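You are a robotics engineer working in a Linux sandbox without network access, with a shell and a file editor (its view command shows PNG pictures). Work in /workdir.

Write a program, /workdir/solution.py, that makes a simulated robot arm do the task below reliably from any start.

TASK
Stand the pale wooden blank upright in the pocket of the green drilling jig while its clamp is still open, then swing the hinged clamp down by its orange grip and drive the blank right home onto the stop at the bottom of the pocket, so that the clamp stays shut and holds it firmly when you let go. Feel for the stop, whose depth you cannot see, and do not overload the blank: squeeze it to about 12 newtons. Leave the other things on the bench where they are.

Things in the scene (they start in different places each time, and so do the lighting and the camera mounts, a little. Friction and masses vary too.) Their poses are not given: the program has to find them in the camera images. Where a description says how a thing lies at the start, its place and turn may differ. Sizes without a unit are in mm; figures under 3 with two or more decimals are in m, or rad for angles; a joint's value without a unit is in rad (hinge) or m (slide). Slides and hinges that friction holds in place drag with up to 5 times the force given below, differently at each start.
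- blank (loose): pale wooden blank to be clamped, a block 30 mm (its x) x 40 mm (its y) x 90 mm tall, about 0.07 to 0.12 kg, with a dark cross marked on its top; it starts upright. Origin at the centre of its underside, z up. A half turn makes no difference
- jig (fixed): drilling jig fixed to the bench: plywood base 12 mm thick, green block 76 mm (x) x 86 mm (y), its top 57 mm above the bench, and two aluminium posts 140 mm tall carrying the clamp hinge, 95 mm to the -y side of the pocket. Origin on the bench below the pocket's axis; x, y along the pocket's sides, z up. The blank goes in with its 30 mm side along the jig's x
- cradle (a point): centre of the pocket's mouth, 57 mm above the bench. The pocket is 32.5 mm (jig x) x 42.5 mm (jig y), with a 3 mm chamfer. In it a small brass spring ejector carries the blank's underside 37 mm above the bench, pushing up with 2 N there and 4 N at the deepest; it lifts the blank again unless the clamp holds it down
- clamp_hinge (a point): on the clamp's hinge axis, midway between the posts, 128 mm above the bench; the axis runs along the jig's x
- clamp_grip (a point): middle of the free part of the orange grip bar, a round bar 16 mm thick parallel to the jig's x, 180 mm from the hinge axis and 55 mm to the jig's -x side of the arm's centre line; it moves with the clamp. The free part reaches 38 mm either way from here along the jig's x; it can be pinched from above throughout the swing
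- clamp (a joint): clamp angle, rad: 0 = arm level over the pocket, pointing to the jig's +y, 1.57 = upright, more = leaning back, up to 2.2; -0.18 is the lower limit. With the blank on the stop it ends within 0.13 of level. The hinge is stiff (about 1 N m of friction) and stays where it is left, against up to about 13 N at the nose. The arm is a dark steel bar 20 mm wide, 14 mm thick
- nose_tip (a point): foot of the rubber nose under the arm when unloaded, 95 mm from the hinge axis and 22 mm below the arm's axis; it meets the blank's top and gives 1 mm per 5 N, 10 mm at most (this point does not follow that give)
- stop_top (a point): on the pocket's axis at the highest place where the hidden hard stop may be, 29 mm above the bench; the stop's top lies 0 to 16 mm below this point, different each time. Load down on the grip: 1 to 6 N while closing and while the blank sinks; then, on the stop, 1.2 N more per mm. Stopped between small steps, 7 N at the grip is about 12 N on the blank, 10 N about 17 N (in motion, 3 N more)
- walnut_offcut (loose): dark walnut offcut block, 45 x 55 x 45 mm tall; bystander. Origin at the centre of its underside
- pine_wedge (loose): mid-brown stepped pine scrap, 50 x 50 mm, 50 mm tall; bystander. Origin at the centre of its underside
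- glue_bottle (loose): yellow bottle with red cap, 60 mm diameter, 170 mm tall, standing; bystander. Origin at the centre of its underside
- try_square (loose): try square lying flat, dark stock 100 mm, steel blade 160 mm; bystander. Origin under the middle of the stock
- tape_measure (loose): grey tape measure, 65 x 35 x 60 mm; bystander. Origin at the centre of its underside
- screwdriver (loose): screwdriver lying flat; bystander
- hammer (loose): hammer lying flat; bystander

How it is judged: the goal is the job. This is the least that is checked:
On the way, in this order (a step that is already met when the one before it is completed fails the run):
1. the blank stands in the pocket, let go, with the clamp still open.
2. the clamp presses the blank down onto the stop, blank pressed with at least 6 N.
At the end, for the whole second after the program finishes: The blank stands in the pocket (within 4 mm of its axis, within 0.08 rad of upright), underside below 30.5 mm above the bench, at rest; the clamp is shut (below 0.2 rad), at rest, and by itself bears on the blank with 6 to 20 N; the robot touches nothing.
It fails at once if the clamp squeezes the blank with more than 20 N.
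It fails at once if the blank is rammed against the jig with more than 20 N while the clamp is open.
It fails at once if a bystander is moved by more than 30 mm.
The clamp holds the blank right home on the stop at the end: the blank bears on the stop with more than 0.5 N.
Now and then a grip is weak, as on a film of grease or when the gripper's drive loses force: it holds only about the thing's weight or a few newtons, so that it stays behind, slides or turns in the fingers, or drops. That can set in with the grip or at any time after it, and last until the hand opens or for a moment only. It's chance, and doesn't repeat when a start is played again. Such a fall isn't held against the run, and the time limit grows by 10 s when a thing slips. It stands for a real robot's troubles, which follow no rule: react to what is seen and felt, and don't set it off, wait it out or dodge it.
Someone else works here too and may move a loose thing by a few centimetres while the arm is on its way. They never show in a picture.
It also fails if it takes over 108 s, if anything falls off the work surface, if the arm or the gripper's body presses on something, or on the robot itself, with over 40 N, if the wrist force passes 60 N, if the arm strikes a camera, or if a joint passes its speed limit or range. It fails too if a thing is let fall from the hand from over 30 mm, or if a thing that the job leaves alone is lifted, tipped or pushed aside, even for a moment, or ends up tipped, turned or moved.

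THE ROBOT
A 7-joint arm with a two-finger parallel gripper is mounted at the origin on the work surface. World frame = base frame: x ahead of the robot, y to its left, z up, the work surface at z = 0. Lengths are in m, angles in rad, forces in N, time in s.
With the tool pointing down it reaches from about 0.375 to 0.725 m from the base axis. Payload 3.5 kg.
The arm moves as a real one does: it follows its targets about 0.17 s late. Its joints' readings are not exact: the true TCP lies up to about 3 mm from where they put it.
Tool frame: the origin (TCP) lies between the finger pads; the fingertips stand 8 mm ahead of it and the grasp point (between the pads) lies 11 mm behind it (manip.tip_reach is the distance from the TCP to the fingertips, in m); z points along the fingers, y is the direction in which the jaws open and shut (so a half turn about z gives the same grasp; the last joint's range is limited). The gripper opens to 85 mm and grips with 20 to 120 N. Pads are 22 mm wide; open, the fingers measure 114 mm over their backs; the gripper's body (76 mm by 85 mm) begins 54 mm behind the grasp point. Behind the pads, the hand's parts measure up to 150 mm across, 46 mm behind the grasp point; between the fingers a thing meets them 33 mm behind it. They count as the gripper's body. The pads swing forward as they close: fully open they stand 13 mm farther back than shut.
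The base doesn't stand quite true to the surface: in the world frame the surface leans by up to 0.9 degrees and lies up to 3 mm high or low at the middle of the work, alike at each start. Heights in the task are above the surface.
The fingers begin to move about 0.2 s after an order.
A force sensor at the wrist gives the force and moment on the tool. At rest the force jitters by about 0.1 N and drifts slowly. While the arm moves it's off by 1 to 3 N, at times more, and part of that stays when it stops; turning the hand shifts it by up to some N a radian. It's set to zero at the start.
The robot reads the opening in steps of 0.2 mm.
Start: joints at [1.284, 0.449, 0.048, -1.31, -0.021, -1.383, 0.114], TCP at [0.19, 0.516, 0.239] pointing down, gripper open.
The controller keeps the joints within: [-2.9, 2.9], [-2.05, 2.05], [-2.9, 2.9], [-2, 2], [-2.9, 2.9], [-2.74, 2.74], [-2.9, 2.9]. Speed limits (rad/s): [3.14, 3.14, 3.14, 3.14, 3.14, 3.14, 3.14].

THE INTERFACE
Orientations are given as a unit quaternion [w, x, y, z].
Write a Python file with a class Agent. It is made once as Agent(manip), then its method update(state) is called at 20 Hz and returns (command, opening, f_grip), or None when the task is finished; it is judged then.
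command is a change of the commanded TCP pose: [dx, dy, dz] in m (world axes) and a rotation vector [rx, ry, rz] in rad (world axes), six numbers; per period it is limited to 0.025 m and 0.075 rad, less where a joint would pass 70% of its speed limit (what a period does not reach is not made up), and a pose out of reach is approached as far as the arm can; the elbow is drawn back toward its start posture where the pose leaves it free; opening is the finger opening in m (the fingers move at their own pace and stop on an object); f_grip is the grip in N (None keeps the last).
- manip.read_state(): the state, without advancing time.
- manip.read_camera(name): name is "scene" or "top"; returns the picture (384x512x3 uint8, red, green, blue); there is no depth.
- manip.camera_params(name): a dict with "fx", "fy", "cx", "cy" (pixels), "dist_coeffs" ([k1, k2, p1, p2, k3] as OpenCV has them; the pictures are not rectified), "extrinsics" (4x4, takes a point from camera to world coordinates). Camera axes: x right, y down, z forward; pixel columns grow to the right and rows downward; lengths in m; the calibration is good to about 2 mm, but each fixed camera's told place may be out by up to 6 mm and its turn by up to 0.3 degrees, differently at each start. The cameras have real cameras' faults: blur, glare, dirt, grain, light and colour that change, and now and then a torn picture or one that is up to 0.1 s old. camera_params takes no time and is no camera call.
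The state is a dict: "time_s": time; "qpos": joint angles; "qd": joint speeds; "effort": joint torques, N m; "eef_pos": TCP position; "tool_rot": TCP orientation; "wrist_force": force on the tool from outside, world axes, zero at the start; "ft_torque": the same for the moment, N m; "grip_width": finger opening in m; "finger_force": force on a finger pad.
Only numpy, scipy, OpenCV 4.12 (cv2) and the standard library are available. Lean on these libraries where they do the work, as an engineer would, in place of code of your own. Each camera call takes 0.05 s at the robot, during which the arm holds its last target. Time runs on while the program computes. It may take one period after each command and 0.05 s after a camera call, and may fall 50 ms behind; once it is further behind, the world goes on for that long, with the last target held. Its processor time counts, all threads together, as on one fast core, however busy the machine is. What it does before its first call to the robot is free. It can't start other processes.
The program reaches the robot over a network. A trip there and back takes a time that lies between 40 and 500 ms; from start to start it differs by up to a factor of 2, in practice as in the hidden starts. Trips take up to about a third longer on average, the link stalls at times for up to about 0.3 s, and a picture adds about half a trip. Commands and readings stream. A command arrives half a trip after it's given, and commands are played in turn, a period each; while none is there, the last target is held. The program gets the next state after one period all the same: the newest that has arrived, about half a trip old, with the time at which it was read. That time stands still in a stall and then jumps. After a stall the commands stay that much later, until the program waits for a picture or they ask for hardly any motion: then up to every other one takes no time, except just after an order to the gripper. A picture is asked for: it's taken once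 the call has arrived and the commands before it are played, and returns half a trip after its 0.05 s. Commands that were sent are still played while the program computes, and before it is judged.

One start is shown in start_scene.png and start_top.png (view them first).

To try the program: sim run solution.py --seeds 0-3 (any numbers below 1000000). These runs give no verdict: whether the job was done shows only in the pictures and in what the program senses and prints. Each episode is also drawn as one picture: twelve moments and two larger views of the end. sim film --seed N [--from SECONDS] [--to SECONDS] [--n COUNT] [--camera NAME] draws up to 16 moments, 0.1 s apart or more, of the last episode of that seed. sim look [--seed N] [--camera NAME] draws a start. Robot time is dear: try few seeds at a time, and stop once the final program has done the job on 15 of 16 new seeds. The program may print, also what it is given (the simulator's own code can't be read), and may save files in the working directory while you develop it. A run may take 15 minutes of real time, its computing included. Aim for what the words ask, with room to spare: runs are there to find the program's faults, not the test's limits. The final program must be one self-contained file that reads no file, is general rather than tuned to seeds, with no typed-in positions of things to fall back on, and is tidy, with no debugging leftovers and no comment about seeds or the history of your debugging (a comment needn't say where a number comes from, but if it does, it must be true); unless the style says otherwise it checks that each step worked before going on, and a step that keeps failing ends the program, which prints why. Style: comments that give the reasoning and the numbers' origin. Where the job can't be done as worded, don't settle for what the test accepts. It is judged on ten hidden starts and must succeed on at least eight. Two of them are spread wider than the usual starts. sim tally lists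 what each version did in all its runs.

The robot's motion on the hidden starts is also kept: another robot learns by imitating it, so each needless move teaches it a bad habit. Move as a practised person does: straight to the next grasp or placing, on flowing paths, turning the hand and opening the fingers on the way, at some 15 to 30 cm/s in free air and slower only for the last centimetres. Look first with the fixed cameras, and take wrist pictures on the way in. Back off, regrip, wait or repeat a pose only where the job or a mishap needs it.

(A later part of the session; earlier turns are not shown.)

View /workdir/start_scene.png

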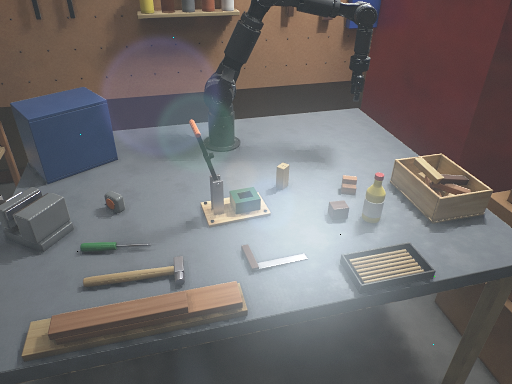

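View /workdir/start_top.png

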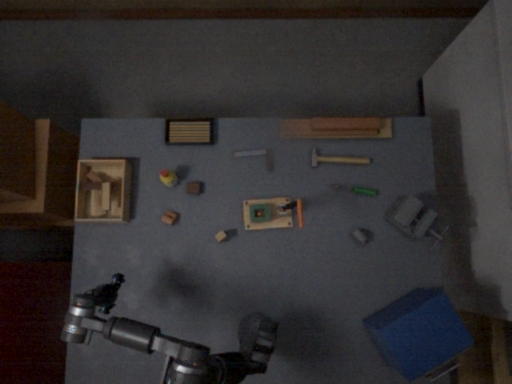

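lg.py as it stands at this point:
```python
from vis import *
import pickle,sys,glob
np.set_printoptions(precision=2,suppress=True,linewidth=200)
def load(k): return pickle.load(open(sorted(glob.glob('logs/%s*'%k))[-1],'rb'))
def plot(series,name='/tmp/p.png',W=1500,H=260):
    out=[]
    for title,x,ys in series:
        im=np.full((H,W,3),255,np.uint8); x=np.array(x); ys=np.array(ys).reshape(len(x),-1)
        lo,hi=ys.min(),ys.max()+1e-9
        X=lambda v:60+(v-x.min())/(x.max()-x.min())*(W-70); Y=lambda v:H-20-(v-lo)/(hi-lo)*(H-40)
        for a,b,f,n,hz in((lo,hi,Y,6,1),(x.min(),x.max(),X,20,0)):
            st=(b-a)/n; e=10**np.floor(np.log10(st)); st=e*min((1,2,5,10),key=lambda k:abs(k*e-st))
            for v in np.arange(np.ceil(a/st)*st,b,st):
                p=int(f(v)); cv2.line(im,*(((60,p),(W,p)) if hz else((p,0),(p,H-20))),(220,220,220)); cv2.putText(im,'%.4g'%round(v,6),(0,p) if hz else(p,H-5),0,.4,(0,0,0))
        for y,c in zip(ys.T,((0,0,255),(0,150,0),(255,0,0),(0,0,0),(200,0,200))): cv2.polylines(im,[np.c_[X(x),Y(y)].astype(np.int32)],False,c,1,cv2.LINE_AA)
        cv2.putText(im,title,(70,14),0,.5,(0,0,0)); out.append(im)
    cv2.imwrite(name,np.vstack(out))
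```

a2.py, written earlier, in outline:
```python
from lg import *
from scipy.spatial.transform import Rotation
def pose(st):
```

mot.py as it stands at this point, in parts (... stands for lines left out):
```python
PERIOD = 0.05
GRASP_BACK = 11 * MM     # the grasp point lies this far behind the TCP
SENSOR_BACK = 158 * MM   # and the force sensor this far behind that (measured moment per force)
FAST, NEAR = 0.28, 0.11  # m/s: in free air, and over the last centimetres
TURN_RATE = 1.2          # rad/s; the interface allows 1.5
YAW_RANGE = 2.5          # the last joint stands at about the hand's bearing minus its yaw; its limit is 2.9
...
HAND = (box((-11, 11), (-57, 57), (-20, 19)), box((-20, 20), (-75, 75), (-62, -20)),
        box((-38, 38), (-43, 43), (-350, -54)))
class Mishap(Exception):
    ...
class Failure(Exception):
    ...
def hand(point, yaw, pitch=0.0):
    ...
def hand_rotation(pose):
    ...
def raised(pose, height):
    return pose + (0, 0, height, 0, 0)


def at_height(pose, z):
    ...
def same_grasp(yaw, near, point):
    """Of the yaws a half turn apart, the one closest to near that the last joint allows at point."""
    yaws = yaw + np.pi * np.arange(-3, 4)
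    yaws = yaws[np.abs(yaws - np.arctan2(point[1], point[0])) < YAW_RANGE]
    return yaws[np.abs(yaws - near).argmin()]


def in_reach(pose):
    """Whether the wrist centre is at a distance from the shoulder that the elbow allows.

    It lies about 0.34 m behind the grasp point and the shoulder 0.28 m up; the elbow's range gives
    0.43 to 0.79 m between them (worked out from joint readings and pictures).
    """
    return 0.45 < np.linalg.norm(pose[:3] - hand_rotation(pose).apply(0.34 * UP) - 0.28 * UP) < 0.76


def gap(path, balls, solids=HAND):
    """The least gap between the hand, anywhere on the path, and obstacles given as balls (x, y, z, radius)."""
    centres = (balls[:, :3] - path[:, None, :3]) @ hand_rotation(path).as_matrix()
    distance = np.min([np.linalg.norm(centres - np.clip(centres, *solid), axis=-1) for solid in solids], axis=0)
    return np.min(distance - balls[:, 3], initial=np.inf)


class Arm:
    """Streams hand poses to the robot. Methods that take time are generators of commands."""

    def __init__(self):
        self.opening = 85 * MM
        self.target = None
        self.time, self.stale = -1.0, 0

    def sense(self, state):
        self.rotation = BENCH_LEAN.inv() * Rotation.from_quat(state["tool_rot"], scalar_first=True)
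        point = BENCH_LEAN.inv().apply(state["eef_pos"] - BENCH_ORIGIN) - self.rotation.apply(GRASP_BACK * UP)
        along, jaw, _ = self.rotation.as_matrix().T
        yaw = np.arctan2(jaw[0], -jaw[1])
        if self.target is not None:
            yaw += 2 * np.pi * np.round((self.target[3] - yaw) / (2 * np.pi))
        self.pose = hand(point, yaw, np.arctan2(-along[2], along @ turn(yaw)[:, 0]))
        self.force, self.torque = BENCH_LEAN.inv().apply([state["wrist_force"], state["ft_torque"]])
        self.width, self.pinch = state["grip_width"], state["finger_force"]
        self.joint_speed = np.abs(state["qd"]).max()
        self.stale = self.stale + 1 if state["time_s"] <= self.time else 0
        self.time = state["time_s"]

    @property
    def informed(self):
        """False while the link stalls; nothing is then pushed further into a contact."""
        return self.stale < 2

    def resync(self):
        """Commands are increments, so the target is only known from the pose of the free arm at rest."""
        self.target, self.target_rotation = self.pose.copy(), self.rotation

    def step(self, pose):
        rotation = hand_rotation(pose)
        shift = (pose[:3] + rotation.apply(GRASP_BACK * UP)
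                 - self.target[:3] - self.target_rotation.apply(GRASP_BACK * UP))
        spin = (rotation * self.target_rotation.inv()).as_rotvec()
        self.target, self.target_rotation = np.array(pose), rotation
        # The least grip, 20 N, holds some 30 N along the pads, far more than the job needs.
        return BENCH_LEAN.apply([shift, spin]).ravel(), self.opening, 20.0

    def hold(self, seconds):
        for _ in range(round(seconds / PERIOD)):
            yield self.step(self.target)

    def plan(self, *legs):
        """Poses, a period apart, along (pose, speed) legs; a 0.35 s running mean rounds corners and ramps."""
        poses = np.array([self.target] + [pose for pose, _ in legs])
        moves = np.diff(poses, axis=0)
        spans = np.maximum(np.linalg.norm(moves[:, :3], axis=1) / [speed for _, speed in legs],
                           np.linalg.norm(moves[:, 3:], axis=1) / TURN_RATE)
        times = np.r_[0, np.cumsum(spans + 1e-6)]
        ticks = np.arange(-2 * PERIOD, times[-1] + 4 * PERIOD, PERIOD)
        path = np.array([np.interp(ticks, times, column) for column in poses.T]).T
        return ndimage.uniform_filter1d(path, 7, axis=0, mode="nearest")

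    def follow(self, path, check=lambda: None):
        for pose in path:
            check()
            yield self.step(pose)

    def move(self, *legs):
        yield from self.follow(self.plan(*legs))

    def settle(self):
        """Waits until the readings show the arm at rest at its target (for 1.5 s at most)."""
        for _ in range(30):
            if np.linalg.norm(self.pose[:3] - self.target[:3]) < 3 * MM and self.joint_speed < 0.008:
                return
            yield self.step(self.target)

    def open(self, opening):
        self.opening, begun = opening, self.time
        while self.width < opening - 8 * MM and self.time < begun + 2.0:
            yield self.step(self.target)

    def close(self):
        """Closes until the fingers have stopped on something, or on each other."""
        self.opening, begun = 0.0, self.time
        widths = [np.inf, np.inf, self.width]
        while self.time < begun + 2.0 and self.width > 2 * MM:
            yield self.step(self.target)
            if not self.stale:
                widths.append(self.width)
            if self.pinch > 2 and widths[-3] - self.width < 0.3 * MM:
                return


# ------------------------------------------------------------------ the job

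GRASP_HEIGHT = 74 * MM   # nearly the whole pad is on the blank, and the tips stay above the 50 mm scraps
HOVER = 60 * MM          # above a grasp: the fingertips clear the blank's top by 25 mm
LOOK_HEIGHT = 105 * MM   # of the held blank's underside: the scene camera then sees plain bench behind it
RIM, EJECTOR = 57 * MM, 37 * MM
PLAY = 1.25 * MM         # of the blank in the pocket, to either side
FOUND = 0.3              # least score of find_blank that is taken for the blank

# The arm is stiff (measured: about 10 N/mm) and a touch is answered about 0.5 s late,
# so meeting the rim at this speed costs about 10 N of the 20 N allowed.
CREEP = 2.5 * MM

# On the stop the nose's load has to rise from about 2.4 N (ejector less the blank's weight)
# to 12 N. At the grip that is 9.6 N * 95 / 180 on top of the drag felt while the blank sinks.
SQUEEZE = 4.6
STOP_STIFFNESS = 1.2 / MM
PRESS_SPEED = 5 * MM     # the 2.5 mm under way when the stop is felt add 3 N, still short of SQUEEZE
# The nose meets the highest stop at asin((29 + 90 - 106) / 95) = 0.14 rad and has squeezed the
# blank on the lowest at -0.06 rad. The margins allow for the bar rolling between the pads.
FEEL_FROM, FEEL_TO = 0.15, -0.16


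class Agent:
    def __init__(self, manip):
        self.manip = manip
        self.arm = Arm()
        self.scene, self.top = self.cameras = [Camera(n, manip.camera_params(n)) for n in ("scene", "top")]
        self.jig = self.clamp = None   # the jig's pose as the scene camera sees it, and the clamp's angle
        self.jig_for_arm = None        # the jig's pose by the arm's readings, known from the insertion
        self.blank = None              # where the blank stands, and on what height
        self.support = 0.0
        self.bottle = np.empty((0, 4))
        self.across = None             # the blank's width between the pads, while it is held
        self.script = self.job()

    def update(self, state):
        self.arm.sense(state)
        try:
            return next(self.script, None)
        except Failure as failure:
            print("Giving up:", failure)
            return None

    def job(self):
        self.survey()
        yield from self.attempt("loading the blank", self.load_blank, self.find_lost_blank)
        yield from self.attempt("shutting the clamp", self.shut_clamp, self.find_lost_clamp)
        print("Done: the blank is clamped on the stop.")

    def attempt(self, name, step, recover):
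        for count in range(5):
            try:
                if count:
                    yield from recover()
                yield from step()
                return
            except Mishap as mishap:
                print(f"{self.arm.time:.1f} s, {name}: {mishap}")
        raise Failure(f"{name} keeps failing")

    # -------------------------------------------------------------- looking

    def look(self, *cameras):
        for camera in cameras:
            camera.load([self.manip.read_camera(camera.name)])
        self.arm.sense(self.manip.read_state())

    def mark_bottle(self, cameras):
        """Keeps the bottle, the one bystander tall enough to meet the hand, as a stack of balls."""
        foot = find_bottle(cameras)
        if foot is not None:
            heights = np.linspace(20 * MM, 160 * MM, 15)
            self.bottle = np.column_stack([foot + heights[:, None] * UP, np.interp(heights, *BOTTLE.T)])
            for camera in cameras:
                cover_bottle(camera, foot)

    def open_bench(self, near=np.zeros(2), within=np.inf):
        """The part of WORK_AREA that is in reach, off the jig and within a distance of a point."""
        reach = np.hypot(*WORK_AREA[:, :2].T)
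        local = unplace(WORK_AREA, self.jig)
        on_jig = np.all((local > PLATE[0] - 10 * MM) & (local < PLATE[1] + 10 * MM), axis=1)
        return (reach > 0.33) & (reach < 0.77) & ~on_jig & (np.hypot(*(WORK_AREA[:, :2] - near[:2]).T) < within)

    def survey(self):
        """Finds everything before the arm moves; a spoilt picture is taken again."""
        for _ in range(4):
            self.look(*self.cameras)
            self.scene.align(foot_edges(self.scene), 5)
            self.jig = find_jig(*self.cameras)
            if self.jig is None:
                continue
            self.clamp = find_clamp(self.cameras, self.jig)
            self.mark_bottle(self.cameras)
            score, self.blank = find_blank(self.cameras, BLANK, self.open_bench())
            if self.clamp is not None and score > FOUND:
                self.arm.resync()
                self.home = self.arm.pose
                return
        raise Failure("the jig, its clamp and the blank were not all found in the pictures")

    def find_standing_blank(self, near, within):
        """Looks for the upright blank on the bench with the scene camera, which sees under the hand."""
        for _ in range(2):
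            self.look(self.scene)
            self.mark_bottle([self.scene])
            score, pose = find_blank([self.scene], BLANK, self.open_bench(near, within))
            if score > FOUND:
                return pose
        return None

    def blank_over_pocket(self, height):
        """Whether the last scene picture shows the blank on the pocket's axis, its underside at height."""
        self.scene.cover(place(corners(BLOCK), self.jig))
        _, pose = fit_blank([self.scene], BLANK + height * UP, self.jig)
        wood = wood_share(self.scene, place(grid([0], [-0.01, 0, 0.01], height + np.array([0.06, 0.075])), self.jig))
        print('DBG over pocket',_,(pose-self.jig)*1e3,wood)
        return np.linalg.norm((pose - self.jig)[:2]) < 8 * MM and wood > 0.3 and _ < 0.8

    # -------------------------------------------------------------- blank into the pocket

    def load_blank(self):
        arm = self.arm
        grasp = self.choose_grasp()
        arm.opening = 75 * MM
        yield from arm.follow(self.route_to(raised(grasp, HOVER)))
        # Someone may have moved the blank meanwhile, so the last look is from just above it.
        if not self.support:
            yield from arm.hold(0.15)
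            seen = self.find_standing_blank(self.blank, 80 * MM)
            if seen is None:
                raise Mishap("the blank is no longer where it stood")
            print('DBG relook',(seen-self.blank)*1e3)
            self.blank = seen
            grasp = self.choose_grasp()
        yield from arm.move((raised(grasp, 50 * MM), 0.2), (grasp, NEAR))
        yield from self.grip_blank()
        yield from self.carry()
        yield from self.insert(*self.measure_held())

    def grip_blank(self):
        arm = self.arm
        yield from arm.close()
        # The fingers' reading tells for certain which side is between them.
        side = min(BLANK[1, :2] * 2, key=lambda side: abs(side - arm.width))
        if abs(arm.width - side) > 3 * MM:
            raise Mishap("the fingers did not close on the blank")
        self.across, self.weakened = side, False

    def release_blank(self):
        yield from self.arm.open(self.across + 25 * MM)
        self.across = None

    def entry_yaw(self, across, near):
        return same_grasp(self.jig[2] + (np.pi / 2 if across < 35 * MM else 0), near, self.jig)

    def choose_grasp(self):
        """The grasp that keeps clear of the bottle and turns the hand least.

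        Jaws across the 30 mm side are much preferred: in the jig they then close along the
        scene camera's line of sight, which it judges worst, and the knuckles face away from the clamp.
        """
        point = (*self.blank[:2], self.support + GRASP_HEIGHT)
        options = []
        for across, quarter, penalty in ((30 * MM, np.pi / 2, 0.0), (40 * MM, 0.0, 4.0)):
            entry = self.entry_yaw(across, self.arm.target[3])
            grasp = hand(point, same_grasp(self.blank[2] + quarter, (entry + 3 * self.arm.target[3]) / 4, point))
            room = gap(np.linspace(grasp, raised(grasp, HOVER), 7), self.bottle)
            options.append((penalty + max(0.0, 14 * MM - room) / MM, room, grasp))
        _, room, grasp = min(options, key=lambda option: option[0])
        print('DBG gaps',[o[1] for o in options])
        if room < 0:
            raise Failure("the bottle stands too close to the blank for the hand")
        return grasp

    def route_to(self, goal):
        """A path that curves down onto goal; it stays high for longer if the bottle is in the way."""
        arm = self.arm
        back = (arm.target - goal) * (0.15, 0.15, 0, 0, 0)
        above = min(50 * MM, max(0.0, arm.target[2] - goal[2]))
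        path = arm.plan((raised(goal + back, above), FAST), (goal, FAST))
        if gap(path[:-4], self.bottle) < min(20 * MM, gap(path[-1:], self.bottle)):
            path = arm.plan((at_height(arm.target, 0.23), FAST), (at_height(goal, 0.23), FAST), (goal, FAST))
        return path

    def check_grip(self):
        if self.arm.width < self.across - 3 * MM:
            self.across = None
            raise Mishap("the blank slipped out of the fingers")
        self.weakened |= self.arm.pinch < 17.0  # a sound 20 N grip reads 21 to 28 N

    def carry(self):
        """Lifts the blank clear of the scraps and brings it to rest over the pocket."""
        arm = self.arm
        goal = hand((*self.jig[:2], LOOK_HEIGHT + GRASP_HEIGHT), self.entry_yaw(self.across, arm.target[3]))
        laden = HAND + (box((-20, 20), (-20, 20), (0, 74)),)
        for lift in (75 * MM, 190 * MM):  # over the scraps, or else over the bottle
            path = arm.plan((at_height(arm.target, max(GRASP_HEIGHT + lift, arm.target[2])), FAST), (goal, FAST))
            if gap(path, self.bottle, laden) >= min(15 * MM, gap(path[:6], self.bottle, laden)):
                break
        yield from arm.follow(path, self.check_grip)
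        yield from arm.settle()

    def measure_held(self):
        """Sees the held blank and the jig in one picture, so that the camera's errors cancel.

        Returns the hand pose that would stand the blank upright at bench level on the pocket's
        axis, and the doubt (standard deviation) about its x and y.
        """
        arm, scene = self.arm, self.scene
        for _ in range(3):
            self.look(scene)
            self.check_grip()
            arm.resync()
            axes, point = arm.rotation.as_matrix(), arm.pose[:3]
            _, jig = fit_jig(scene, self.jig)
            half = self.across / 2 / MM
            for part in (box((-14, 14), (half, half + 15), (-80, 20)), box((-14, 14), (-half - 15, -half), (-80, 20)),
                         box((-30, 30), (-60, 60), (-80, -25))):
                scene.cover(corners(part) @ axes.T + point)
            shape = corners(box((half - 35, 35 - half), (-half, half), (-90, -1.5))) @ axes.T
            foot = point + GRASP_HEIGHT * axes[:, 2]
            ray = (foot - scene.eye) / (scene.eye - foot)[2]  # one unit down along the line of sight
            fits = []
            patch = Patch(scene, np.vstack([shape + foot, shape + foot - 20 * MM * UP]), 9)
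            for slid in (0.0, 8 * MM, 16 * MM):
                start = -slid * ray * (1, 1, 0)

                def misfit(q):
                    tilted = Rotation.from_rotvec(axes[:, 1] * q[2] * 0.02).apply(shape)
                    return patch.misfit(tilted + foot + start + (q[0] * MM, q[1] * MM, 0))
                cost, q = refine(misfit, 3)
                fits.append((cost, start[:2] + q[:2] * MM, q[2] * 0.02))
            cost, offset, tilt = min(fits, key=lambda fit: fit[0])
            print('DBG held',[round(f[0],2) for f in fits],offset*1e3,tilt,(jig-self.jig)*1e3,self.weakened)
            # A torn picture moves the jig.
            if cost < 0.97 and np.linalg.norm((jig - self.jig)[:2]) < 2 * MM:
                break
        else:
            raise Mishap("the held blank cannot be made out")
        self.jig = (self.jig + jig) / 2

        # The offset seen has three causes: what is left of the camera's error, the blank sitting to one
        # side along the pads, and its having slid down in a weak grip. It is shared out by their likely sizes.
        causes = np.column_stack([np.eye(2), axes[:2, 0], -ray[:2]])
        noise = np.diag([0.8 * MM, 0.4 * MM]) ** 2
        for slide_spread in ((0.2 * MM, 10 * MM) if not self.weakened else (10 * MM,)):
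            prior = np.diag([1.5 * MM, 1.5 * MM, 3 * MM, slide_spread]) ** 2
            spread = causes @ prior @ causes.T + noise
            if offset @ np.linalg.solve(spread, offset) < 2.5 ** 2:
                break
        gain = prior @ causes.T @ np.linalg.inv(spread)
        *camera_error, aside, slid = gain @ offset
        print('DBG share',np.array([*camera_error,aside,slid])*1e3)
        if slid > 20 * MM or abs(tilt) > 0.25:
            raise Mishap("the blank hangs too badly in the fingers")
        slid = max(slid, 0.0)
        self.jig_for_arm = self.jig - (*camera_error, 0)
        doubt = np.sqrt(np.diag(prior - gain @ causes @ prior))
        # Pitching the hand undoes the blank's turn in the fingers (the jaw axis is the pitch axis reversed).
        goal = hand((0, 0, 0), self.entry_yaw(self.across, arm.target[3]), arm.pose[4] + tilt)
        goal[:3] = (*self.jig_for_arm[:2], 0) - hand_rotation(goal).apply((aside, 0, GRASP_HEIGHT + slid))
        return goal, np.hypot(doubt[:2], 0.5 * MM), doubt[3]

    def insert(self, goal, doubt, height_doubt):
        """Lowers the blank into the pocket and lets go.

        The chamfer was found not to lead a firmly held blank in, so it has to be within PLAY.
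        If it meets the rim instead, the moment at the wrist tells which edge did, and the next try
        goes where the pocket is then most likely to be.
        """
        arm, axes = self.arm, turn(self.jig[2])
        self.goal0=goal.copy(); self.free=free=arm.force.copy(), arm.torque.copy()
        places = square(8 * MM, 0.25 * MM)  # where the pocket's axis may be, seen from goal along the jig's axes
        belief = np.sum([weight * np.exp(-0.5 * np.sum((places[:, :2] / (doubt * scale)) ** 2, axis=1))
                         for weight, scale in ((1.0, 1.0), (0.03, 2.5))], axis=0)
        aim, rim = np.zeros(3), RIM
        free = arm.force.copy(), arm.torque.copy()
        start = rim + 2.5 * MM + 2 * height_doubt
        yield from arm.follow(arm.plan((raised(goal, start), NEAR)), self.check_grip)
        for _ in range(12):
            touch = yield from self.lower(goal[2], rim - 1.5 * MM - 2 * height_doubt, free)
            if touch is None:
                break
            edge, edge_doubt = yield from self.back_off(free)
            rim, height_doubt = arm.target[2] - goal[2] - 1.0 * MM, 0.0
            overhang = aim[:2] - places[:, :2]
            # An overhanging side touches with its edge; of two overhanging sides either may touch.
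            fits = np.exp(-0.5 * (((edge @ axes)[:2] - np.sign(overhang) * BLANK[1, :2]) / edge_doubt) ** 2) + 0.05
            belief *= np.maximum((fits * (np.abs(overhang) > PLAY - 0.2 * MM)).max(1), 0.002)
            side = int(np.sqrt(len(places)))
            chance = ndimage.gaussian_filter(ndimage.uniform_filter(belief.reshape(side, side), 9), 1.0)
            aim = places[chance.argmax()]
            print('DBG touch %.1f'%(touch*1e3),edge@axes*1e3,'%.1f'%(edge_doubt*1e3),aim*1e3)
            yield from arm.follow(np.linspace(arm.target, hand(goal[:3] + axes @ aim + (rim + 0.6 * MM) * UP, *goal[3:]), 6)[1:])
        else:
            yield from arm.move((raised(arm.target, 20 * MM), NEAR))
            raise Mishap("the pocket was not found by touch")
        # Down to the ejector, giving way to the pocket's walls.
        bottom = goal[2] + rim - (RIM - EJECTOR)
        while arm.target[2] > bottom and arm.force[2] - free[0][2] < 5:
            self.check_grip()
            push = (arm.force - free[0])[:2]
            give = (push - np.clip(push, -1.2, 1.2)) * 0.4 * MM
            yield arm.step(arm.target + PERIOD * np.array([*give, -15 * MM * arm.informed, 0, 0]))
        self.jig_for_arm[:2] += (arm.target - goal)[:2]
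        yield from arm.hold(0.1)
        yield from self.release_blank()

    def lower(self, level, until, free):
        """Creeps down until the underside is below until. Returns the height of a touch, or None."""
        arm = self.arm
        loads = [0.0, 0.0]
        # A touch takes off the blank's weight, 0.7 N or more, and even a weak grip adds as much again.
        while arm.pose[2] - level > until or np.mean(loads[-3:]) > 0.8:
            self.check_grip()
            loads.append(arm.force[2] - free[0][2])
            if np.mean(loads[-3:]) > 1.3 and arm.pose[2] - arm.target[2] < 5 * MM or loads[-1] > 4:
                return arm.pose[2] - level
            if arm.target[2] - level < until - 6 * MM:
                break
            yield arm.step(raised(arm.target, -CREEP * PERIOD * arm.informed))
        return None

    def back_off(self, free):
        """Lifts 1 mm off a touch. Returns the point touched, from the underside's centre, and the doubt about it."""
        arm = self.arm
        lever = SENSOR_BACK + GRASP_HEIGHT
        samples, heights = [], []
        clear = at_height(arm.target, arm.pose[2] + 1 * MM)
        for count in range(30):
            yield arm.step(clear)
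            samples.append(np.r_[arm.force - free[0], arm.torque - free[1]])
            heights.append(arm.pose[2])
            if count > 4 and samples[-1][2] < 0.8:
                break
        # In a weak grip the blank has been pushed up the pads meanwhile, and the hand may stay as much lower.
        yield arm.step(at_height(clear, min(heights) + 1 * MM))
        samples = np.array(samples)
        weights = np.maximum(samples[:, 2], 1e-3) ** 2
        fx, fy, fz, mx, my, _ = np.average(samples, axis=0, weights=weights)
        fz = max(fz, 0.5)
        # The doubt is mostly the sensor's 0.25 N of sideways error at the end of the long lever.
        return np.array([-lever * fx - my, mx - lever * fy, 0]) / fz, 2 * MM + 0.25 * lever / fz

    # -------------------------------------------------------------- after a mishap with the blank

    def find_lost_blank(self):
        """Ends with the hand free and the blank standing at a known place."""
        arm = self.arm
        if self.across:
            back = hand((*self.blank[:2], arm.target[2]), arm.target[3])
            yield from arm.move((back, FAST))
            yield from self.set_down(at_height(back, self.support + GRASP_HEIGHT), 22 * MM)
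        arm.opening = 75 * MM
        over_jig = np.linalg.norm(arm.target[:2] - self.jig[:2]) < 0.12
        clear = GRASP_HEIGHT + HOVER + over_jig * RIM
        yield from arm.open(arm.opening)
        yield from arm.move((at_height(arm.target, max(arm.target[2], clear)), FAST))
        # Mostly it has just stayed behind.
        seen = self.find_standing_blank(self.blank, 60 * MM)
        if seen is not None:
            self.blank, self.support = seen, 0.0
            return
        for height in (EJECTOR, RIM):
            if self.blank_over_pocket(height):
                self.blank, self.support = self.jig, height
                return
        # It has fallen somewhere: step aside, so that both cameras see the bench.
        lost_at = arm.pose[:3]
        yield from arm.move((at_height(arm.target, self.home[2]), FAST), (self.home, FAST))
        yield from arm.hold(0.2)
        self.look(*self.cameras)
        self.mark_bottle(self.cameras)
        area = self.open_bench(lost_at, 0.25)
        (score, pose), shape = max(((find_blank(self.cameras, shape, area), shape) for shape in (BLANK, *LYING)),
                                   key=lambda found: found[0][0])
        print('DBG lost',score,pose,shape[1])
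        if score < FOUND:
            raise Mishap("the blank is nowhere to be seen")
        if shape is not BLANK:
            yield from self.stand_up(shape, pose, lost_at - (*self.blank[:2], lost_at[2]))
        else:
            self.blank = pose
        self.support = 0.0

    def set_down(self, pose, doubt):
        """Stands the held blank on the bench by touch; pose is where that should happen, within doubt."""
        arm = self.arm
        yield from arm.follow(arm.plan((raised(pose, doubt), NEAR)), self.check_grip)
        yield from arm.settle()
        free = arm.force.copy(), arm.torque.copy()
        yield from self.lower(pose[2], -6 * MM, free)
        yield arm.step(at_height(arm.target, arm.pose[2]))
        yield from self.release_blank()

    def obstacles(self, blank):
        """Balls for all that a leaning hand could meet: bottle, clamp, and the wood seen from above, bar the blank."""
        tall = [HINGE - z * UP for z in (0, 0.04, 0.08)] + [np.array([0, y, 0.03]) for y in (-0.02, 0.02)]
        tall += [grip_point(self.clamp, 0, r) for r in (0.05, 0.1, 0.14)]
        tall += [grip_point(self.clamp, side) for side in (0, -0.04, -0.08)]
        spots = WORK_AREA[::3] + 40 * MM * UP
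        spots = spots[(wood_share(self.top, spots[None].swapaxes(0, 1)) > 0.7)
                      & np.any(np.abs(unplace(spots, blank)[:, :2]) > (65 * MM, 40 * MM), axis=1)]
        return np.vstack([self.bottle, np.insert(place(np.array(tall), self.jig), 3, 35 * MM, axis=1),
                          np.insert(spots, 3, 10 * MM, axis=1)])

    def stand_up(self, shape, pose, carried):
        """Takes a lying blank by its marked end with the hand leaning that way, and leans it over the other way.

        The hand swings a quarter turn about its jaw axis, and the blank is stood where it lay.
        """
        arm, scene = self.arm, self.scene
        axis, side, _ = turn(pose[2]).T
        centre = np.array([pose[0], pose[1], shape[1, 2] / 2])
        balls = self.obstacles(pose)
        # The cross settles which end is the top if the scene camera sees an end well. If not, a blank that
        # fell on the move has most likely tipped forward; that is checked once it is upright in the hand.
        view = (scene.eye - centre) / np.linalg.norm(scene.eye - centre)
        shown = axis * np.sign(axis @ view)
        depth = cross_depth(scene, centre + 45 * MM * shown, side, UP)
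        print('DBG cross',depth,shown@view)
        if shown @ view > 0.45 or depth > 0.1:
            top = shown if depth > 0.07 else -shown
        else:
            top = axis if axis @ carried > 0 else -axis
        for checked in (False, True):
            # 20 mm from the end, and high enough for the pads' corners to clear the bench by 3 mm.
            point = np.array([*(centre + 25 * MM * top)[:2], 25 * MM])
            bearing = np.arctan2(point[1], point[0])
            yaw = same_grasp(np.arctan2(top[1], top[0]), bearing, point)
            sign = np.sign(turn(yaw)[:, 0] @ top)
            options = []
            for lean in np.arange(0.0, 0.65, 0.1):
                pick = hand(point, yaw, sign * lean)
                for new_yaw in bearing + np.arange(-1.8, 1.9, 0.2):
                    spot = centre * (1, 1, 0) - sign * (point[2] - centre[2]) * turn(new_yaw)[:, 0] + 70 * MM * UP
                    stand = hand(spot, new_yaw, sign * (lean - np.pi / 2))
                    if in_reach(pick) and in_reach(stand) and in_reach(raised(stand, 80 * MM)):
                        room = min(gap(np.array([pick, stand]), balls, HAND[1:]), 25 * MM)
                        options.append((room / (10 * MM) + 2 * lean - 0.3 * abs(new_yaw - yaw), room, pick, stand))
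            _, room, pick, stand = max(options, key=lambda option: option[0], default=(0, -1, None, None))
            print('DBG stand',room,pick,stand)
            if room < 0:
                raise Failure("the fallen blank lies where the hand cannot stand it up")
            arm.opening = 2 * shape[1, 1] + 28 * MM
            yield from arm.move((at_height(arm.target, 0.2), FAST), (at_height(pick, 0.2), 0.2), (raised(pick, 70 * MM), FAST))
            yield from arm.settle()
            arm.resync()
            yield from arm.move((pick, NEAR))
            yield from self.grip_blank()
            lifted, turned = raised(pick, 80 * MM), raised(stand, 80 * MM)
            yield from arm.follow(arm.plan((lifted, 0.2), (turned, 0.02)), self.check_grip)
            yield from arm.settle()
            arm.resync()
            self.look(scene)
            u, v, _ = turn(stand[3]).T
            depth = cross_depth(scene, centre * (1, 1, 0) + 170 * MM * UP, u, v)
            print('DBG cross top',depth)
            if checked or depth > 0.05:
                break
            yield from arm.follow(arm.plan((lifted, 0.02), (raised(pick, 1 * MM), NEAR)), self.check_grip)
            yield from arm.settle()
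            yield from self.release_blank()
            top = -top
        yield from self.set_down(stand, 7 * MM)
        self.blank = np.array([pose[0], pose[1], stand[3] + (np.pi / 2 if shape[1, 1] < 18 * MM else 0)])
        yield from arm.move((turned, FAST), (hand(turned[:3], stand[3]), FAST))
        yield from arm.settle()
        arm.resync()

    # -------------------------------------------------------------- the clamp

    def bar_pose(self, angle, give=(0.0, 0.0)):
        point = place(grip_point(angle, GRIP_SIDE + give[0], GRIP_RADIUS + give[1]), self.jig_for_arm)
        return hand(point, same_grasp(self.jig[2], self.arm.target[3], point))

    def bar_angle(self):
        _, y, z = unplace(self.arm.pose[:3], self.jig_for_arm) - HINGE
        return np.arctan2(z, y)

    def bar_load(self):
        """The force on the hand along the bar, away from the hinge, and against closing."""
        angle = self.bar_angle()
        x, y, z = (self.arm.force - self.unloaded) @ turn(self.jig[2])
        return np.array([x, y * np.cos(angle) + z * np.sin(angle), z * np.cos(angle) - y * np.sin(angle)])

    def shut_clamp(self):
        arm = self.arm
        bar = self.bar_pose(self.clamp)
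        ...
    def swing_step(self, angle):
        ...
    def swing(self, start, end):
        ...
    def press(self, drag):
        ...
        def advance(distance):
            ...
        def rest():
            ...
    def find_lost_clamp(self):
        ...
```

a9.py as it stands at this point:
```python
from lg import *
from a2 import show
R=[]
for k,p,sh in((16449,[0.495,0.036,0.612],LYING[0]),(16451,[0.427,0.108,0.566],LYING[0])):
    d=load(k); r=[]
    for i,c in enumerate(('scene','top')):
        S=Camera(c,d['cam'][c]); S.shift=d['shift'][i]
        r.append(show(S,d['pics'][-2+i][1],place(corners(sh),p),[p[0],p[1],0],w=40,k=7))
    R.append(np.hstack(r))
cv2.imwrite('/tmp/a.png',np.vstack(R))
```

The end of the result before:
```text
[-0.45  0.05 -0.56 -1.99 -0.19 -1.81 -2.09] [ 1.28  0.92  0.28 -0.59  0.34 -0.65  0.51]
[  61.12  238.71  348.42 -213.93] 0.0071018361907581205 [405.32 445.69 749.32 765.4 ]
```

```bash
cd /workdir; python3 - <<'E'
s=open('mot.py').read()
def rep(a,b):
    global s
    assert s.count(a)==1,a
    s=s.replace(a,b)
def cut(a,b,new):
    global s
    i=s.index(a); j=s.index(b,i); s=s[:i]+new+s[j:]
cut("def in_reach","def gap",'''def in_reach(path):
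    """Whether the wrist centre stays at a distance from the shoulder that the elbow allows.

    It lies about 0.34 m behind the grasp point and the shoulder 0.29 m up; the elbow's range gives
    0.40 to 0.76 m between them (estimated from joint readings and pictures).
    """
    distance = np.linalg.norm(path[:, :3] - hand_rotation(path).apply(0.34 * UP) - 0.29 * UP, axis=1)
    return np.all((distance > 0.405) & (distance < 0.73))


''')
cut("    def stand_up","    # -------------------------------------------------------------- the clamp",'''    def stand_up(self, shape, pose, carried):
        """Takes a lying blank by its top end with the hand leaning that way, and leans it over the other way.

        The hand swings a quarter turn about its jaw axis. In pose, yaw comes to point toward the top end.
        """
        arm, scene = self.arm, self.scene
        balls = self.obstacles(pose)
        # The cross settles which end is the top if the scene camera sees an end well. If not, a blank that
        # fell on the move has most likely tipped forward. Either way it is checked once upright in the hand.
        axis, side, _ = turn(pose[2]).T
        centre = place(shape.mean(0), pose)
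        view = (scene.eye - centre) / np.linalg.norm(scene.eye - centre)
        shown = axis * np.sign(axis @ view)
        depth = cross_depth(scene, centre + 45 * MM * shown, side, UP)
        print('DBG cross',depth,shown@view)
        top = shown if depth > 0.09 else -shown if shown @ view > 0.45 else carried
        pose = pose + (0, 0, np.pi * (top @ axis < 0))
        for last in (False, True):
            if upending(shape, pose, balls) is None:
                pose = yield from self.lay_better(shape, pose, balls)
            pick, stand = upending(shape, pose, balls)
            print('DBG stand',pick,stand)
            yield from self.take_lying(shape, pick)
            lifted, turned = raised(pick, LYING_LIFT), raised(stand, LYING_LIFT)
            yield from self.turn_held(lifted, turned)
            self.look(scene)
            u, v, _ = turn(stand[3]).T
            depth = cross_depth(scene, place((BLANK[1, 2] + LYING_LIFT) * UP, pose), u, v)
            print('DBG cross top',depth,self.cross_seen)
            # Under glare the cross does not show even on the top, and then its absence says nothing.
            if last or depth > 0.05 or self.cross_seen < 0.08:
                break
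            yield from self.turn_held(turned, lifted)
            yield from self.set_down(pick, 4 * MM)
            pose = pose + (0, 0, np.pi)
        yield from self.set_down(stand, 7 * MM)
        self.blank = np.array([pose[0], pose[1], stand[3] + (np.pi / 2 if shape[1, 1] < 18 * MM else 0)])
        yield from arm.move((turned, FAST), (hand(turned[:3], stand[3]), FAST))
        yield from arm.settle()
        arm.resync()

    def take_lying(self, shape, pick):
        arm = self.arm
        arm.opening = 2 * shape[1, 1] + 28 * MM
        above = raised(pick, LYING_LIFT)
        far = np.linalg.norm(arm.target[:2] - pick[:2]) > 60 * MM
        cruise = 0.2 if far else above[2]
        yield from arm.move((at_height(arm.target, cruise), FAST), (at_height(pick, cruise), 0.2), (above, FAST))
        yield from arm.settle()
        arm.resync()
        yield from arm.move((pick, NEAR))
        yield from self.grip_blank()

    def turn_held(self, start, end):
        """Goes by start to end. Big turns may meet a joint's speed limit, so the target is taken afresh."""
        arm = self.arm
        yield from arm.follow(arm.plan((start, 0.2), (end, 0.15), turn_rate=0.8), self.check_grip)
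        yield from arm.settle()
        arm.resync()

    def lay_better(self, shape, pose, balls):
        """Moves the lying blank to the nearest free place and heading from which it can be stood up."""
        point = (pose[0], pose[1], LYING_GRASP[2])
        pick = hand(point, same_grasp(pose[2], np.arctan2(pose[1], pose[0]), point))
        changes = grid(*2 * [np.arange(-0.15, 0.16, 0.03)], np.arange(-6, 6) * np.pi / 6)
        for change in changes[np.argsort(np.linalg.norm(changes * (1, 1, 0.04), axis=1))]:
            put = pick + (change[0], change[1], 0, change[2], 0)
            if (abs(put[3] - np.arctan2(put[1], put[0])) < YAW_RANGE and in_reach(put[None])
                    and gap(put[None], balls, [box((-55, 55), (-50, 50), (-200, 25))]) > 0
                    and upending(shape, pose + change, balls) is not None):
                yield from self.take_lying(shape, pick)
                yield from self.turn_held(raised(pick, LYING_LIFT), raised(put, LYING_LIFT))
                yield from self.set_down(put, 3 * MM)
                return pose + change
        raise Failure("there is no room to stand the fallen blank up")

''')
rep("def plan(self, *legs):","def plan(self, *legs, turn_rate=TURN_RATE):")
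rep("axis=1) / TURN_RATE)","axis=1) / turn_rate)")
rep("\n\nclass Agent:",'''
# A lying blank is taken 20 mm from its top end, high enough for the pads' corners to clear the bench.
LYING_GRASP = np.array([25, 0, 25]) * MM
LYING_LIFT = 80 * MM
LEAN = 0.55  # of the hand then; the remaining 1.02 rad the other way keep the wrist above the scraps


def upending(shape, pose, balls):
    """Hand poses (pick, stand) that take a lying blank and stand it where it lay, or None if there is no room."""
    point = place(LYING_GRASP, pose)
    bearing = np.arctan2(point[1], point[0])
    yaw = same_grasp(pose[2], bearing, point)
    sign = np.sign(np.cos(yaw - pose[2]))
    pick = hand(point, yaw, sign * LEAN)
    if not in_reach(pick[None]) or gap(pick[None], balls, HAND[1:]) < 10 * MM:
        return None
    grasp = np.array([sign * (shape[1, 2] / 2 - LYING_GRASP[2]), 0, shape[1, 0] + LYING_GRASP[0]])
    for new_yaw in sorted(bearing + np.arange(-1.8, 1.9, 0.2), key=lambda new: abs(new - yaw)):
        stand = hand(place(grasp, (pose[0], pose[1], new_yaw)), new_yaw, sign * (LEAN - np.pi / 2))
        path = np.vstack([raised(np.linspace(pick, stand, 7), LYING_LIFT), stand])
        if in_reach(path) and gap(path, balls, HAND[1:]) > 10 * MM:
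            return pick, stand
    return None


class Agent:''')
rep("    return pose + (0, 0, height, 0, 0)","    return pose + np.array([0, 0, height, 0, 0])")
rep("                self.home = self.arm.pose\n","""                self.home = self.arm.pose
                u, v, _ = turn(self.blank[2]).T
                self.cross_seen = cross_depth(self.scene, place(BLANK[1, 2] * UP, self.blank), u, v)
""")
open('mot.py','w').write(s)
E
cat vis.py mot.py wrap.py drop.py > dev.py; sim run dev.py --seeds 0,6,4,10 | grep -v "gaps\|over pocket"
```

```text
seed 0: ran (28.33 s, 1.12 s of it while the program computed)
  peaks (forces smoothed over 0.04 s; joint_speed as a share of its limit): {'wrist_N': 5.54, 'joint_speed': 0.46}
  printed:
    log 20129_152336
    DBG relook [-0.64   0.584 -2.883]
    6.3 s, loading the blank: the blank slipped out of the fingers
    DBG relook [-0.31  -0.112 22.525]
    forced drop 11.6667
    12.2 s, loading the blank: the blank slipped out of the fingers
    DBG relook [ 0.089 -0.105  9.817]
    DBG held [np.float64(0.84), np.float64(0.84), np.float64(0.84)] [-2.885 -3.073] 0.003356412853444051 [ 0.018 -0.421  3.815] False
    DBG share [-1.57  -0.29  -2.887 -0.038]
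    Done: the blank is clamped on the stop.
seed 6: ran (72.51 s, 1.54 s of it while the program computed)
  peaks (forces smoothed over 0.04 s; joint_speed as a share of its limit): {'wrist_N': 12.24, 'joint_speed': 0.63}
  printed:
    log 20131_152509
    DBG relook [ 0.557 -0.149  3.621]
    forced drop 5.8
    6.2 s, loading the blank: the blank slipped out of the fingers
    DBG lost 0.9036807692299471 [0.427 0.108 0.573] [0.045 0.02  0.03 ]
    DBG cross 0.05499327 0.5168314507538188
    DBG stand [ 0.428  0.083  0.025  1.62  -0.55 ] [0.427 0.118 0.07  1.591 1.021]
    DBG cross top 0.023011684 0.12776375
    DBG stand [0.426 0.133 0.025 1.62  0.55 ] [ 0.428  0.098  0.07   1.702 -1.021]
    DBG cross top -0.00027179718 0.12776375
    DBG relook [-4.651  1.999  2.308]
    DBG held [np.float64(0.71), np.float64(0.71), np.float64(0.71)] [-2.044  3.087] -0.0044269014899310805 [-0.05  -0.045  1.912] False
    DBG share [-1.66   0.695  2.342 -0.044]
    Done: the blank is clamped on the stop.
seed 4: ran (97.61 s, 2.65 s of it while the program computed)
  peaks (forces smoothed over 0.04 s; joint_speed as a share of its limit): {'wrist_N': 8.91, 'joint_speed': 0.5}
  printed:
    log 20130_153958
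    DBG relook [ 0.025  0.218 -3.719]
    forced drop 6.8667
    7.3 s, loading the blank: the blank slipped out of the fingers
    DBG lost 0.6339126110858435 [0.549 0.096 0.774] [0.045 0.02  0.03 ]
    DBG cross 0.11091447 0.36464930191004796
    DBG stand [ 0.562  0.174  0.025 -0.796 -0.55 ] [ 0.584  0.147  0.07  -1.1    1.021]
    DBG cross top -0.0015639067 0.10842538
    DBG stand [ 0.597  0.168  0.025 -0.796  0.55 ] [ 0.572  0.193  0.07  -0.726 -1.021]
    DBG cross top 0.032128394 0.10842538
    DBG relook [  -2.149    4.731 3180.69 ]
    82.9 s, loading the blank: the blank slipped out of the fingers
    DBG relook [-0.004  0.088 33.127]
    DBG held [np.float64(0.61), np.float64(0.61), np.float64(0.61)] [-3.114  0.459] -0.00988535745733506 [-0.049  0.008  0.194] False
    DBG share [-2.339  0.545 -0.148 -0.057]
    Done: the blank is clamped on the stop.
seed 10: ran (32.43 s, 2.32 s of it while the program computed)
  peaks (forces smoothed over 0.04 s; joint_speed as a share of its limit): {'wrist_N': 8.43, 'joint_speed': 0.29}
  printed:
    log 20132_152666
    DBG relook [-1.319  0.524 30.05 ]
    forced drop 6.2333
    6.9 s, loading the blank: the blank slipped out of the fingers
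    DBG lost 0.6931313182895722 [0.536 0.241 2.521] [0.015 0.02  0.09 ]
    DBG relook [-0.867 -0.029 -3.879]
    DBG held [np.float64(0.69), np.float64(0.69), np.float64(0.69)] [-1.658 -0.121] -0.006070707306947904 [ 0.43  -0.09  -1.894] False
    DBG share [-1.205  0.166 -0.312 -0.032]
    DBG touch 58.4 [ -2.557 -24.126   0.   ] 9.0 [0. 2. 0.]
    DBG touch 58.2 [ -2.392 -27.13    0.   ] 9.0 [1.75 0.75 0.  ]
    DBG touch 58.2 [ -4.142 -28.196   0.   ] 9.8 [0. 4. 0.]
    Done: the blank is clamped on the stop.
seed 0 drawn, picture: /workdir/pics/film_35_0.png
seed 4 drawn, picture: /workdir/pics/film_35_4.png
seed 6 drawn, picture: /workdir/pics/film_35_6.png
seed 10 drawn, picture: /workdir/pics/film_35_10.png
4 run
```

```bash
cd /workdir; cat > a9.py <<'E'
from lg import *
from a2 import show,pose
R=[]
for k in sys.argv[1:]:
    d=load(k); r=[]; S=Camera('scene',d['cam']['scene']); S.shift=d['shift'][0]
    for n,im,st in d['pics'][2:]:
        p,Rm=pose(st)
        if n=='scene' and p[1]<.48: 
            t=show(S,im,p[None],p-[0,0,.03],w=32,k=6); cv2.putText(t,'%.1f'%st['time_s'],(5,20),0,.7,(0,0,255),2); r.append(t)
    r=(r[-10:]+[r[0]*0]*10)[:10]; R+=[np.hstack(r[:5]),np.hstack(r[5:])]
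cv2.imwrite('/tmp/a.png',np.vstack(R))
E
python3 a9.py 20131 20130 20132;  sim film --seed 6 --from 10 --to 62 --n 16
```

View /tmp/a.png

```text
picture: /workdir/pics/part_1_6.png
```

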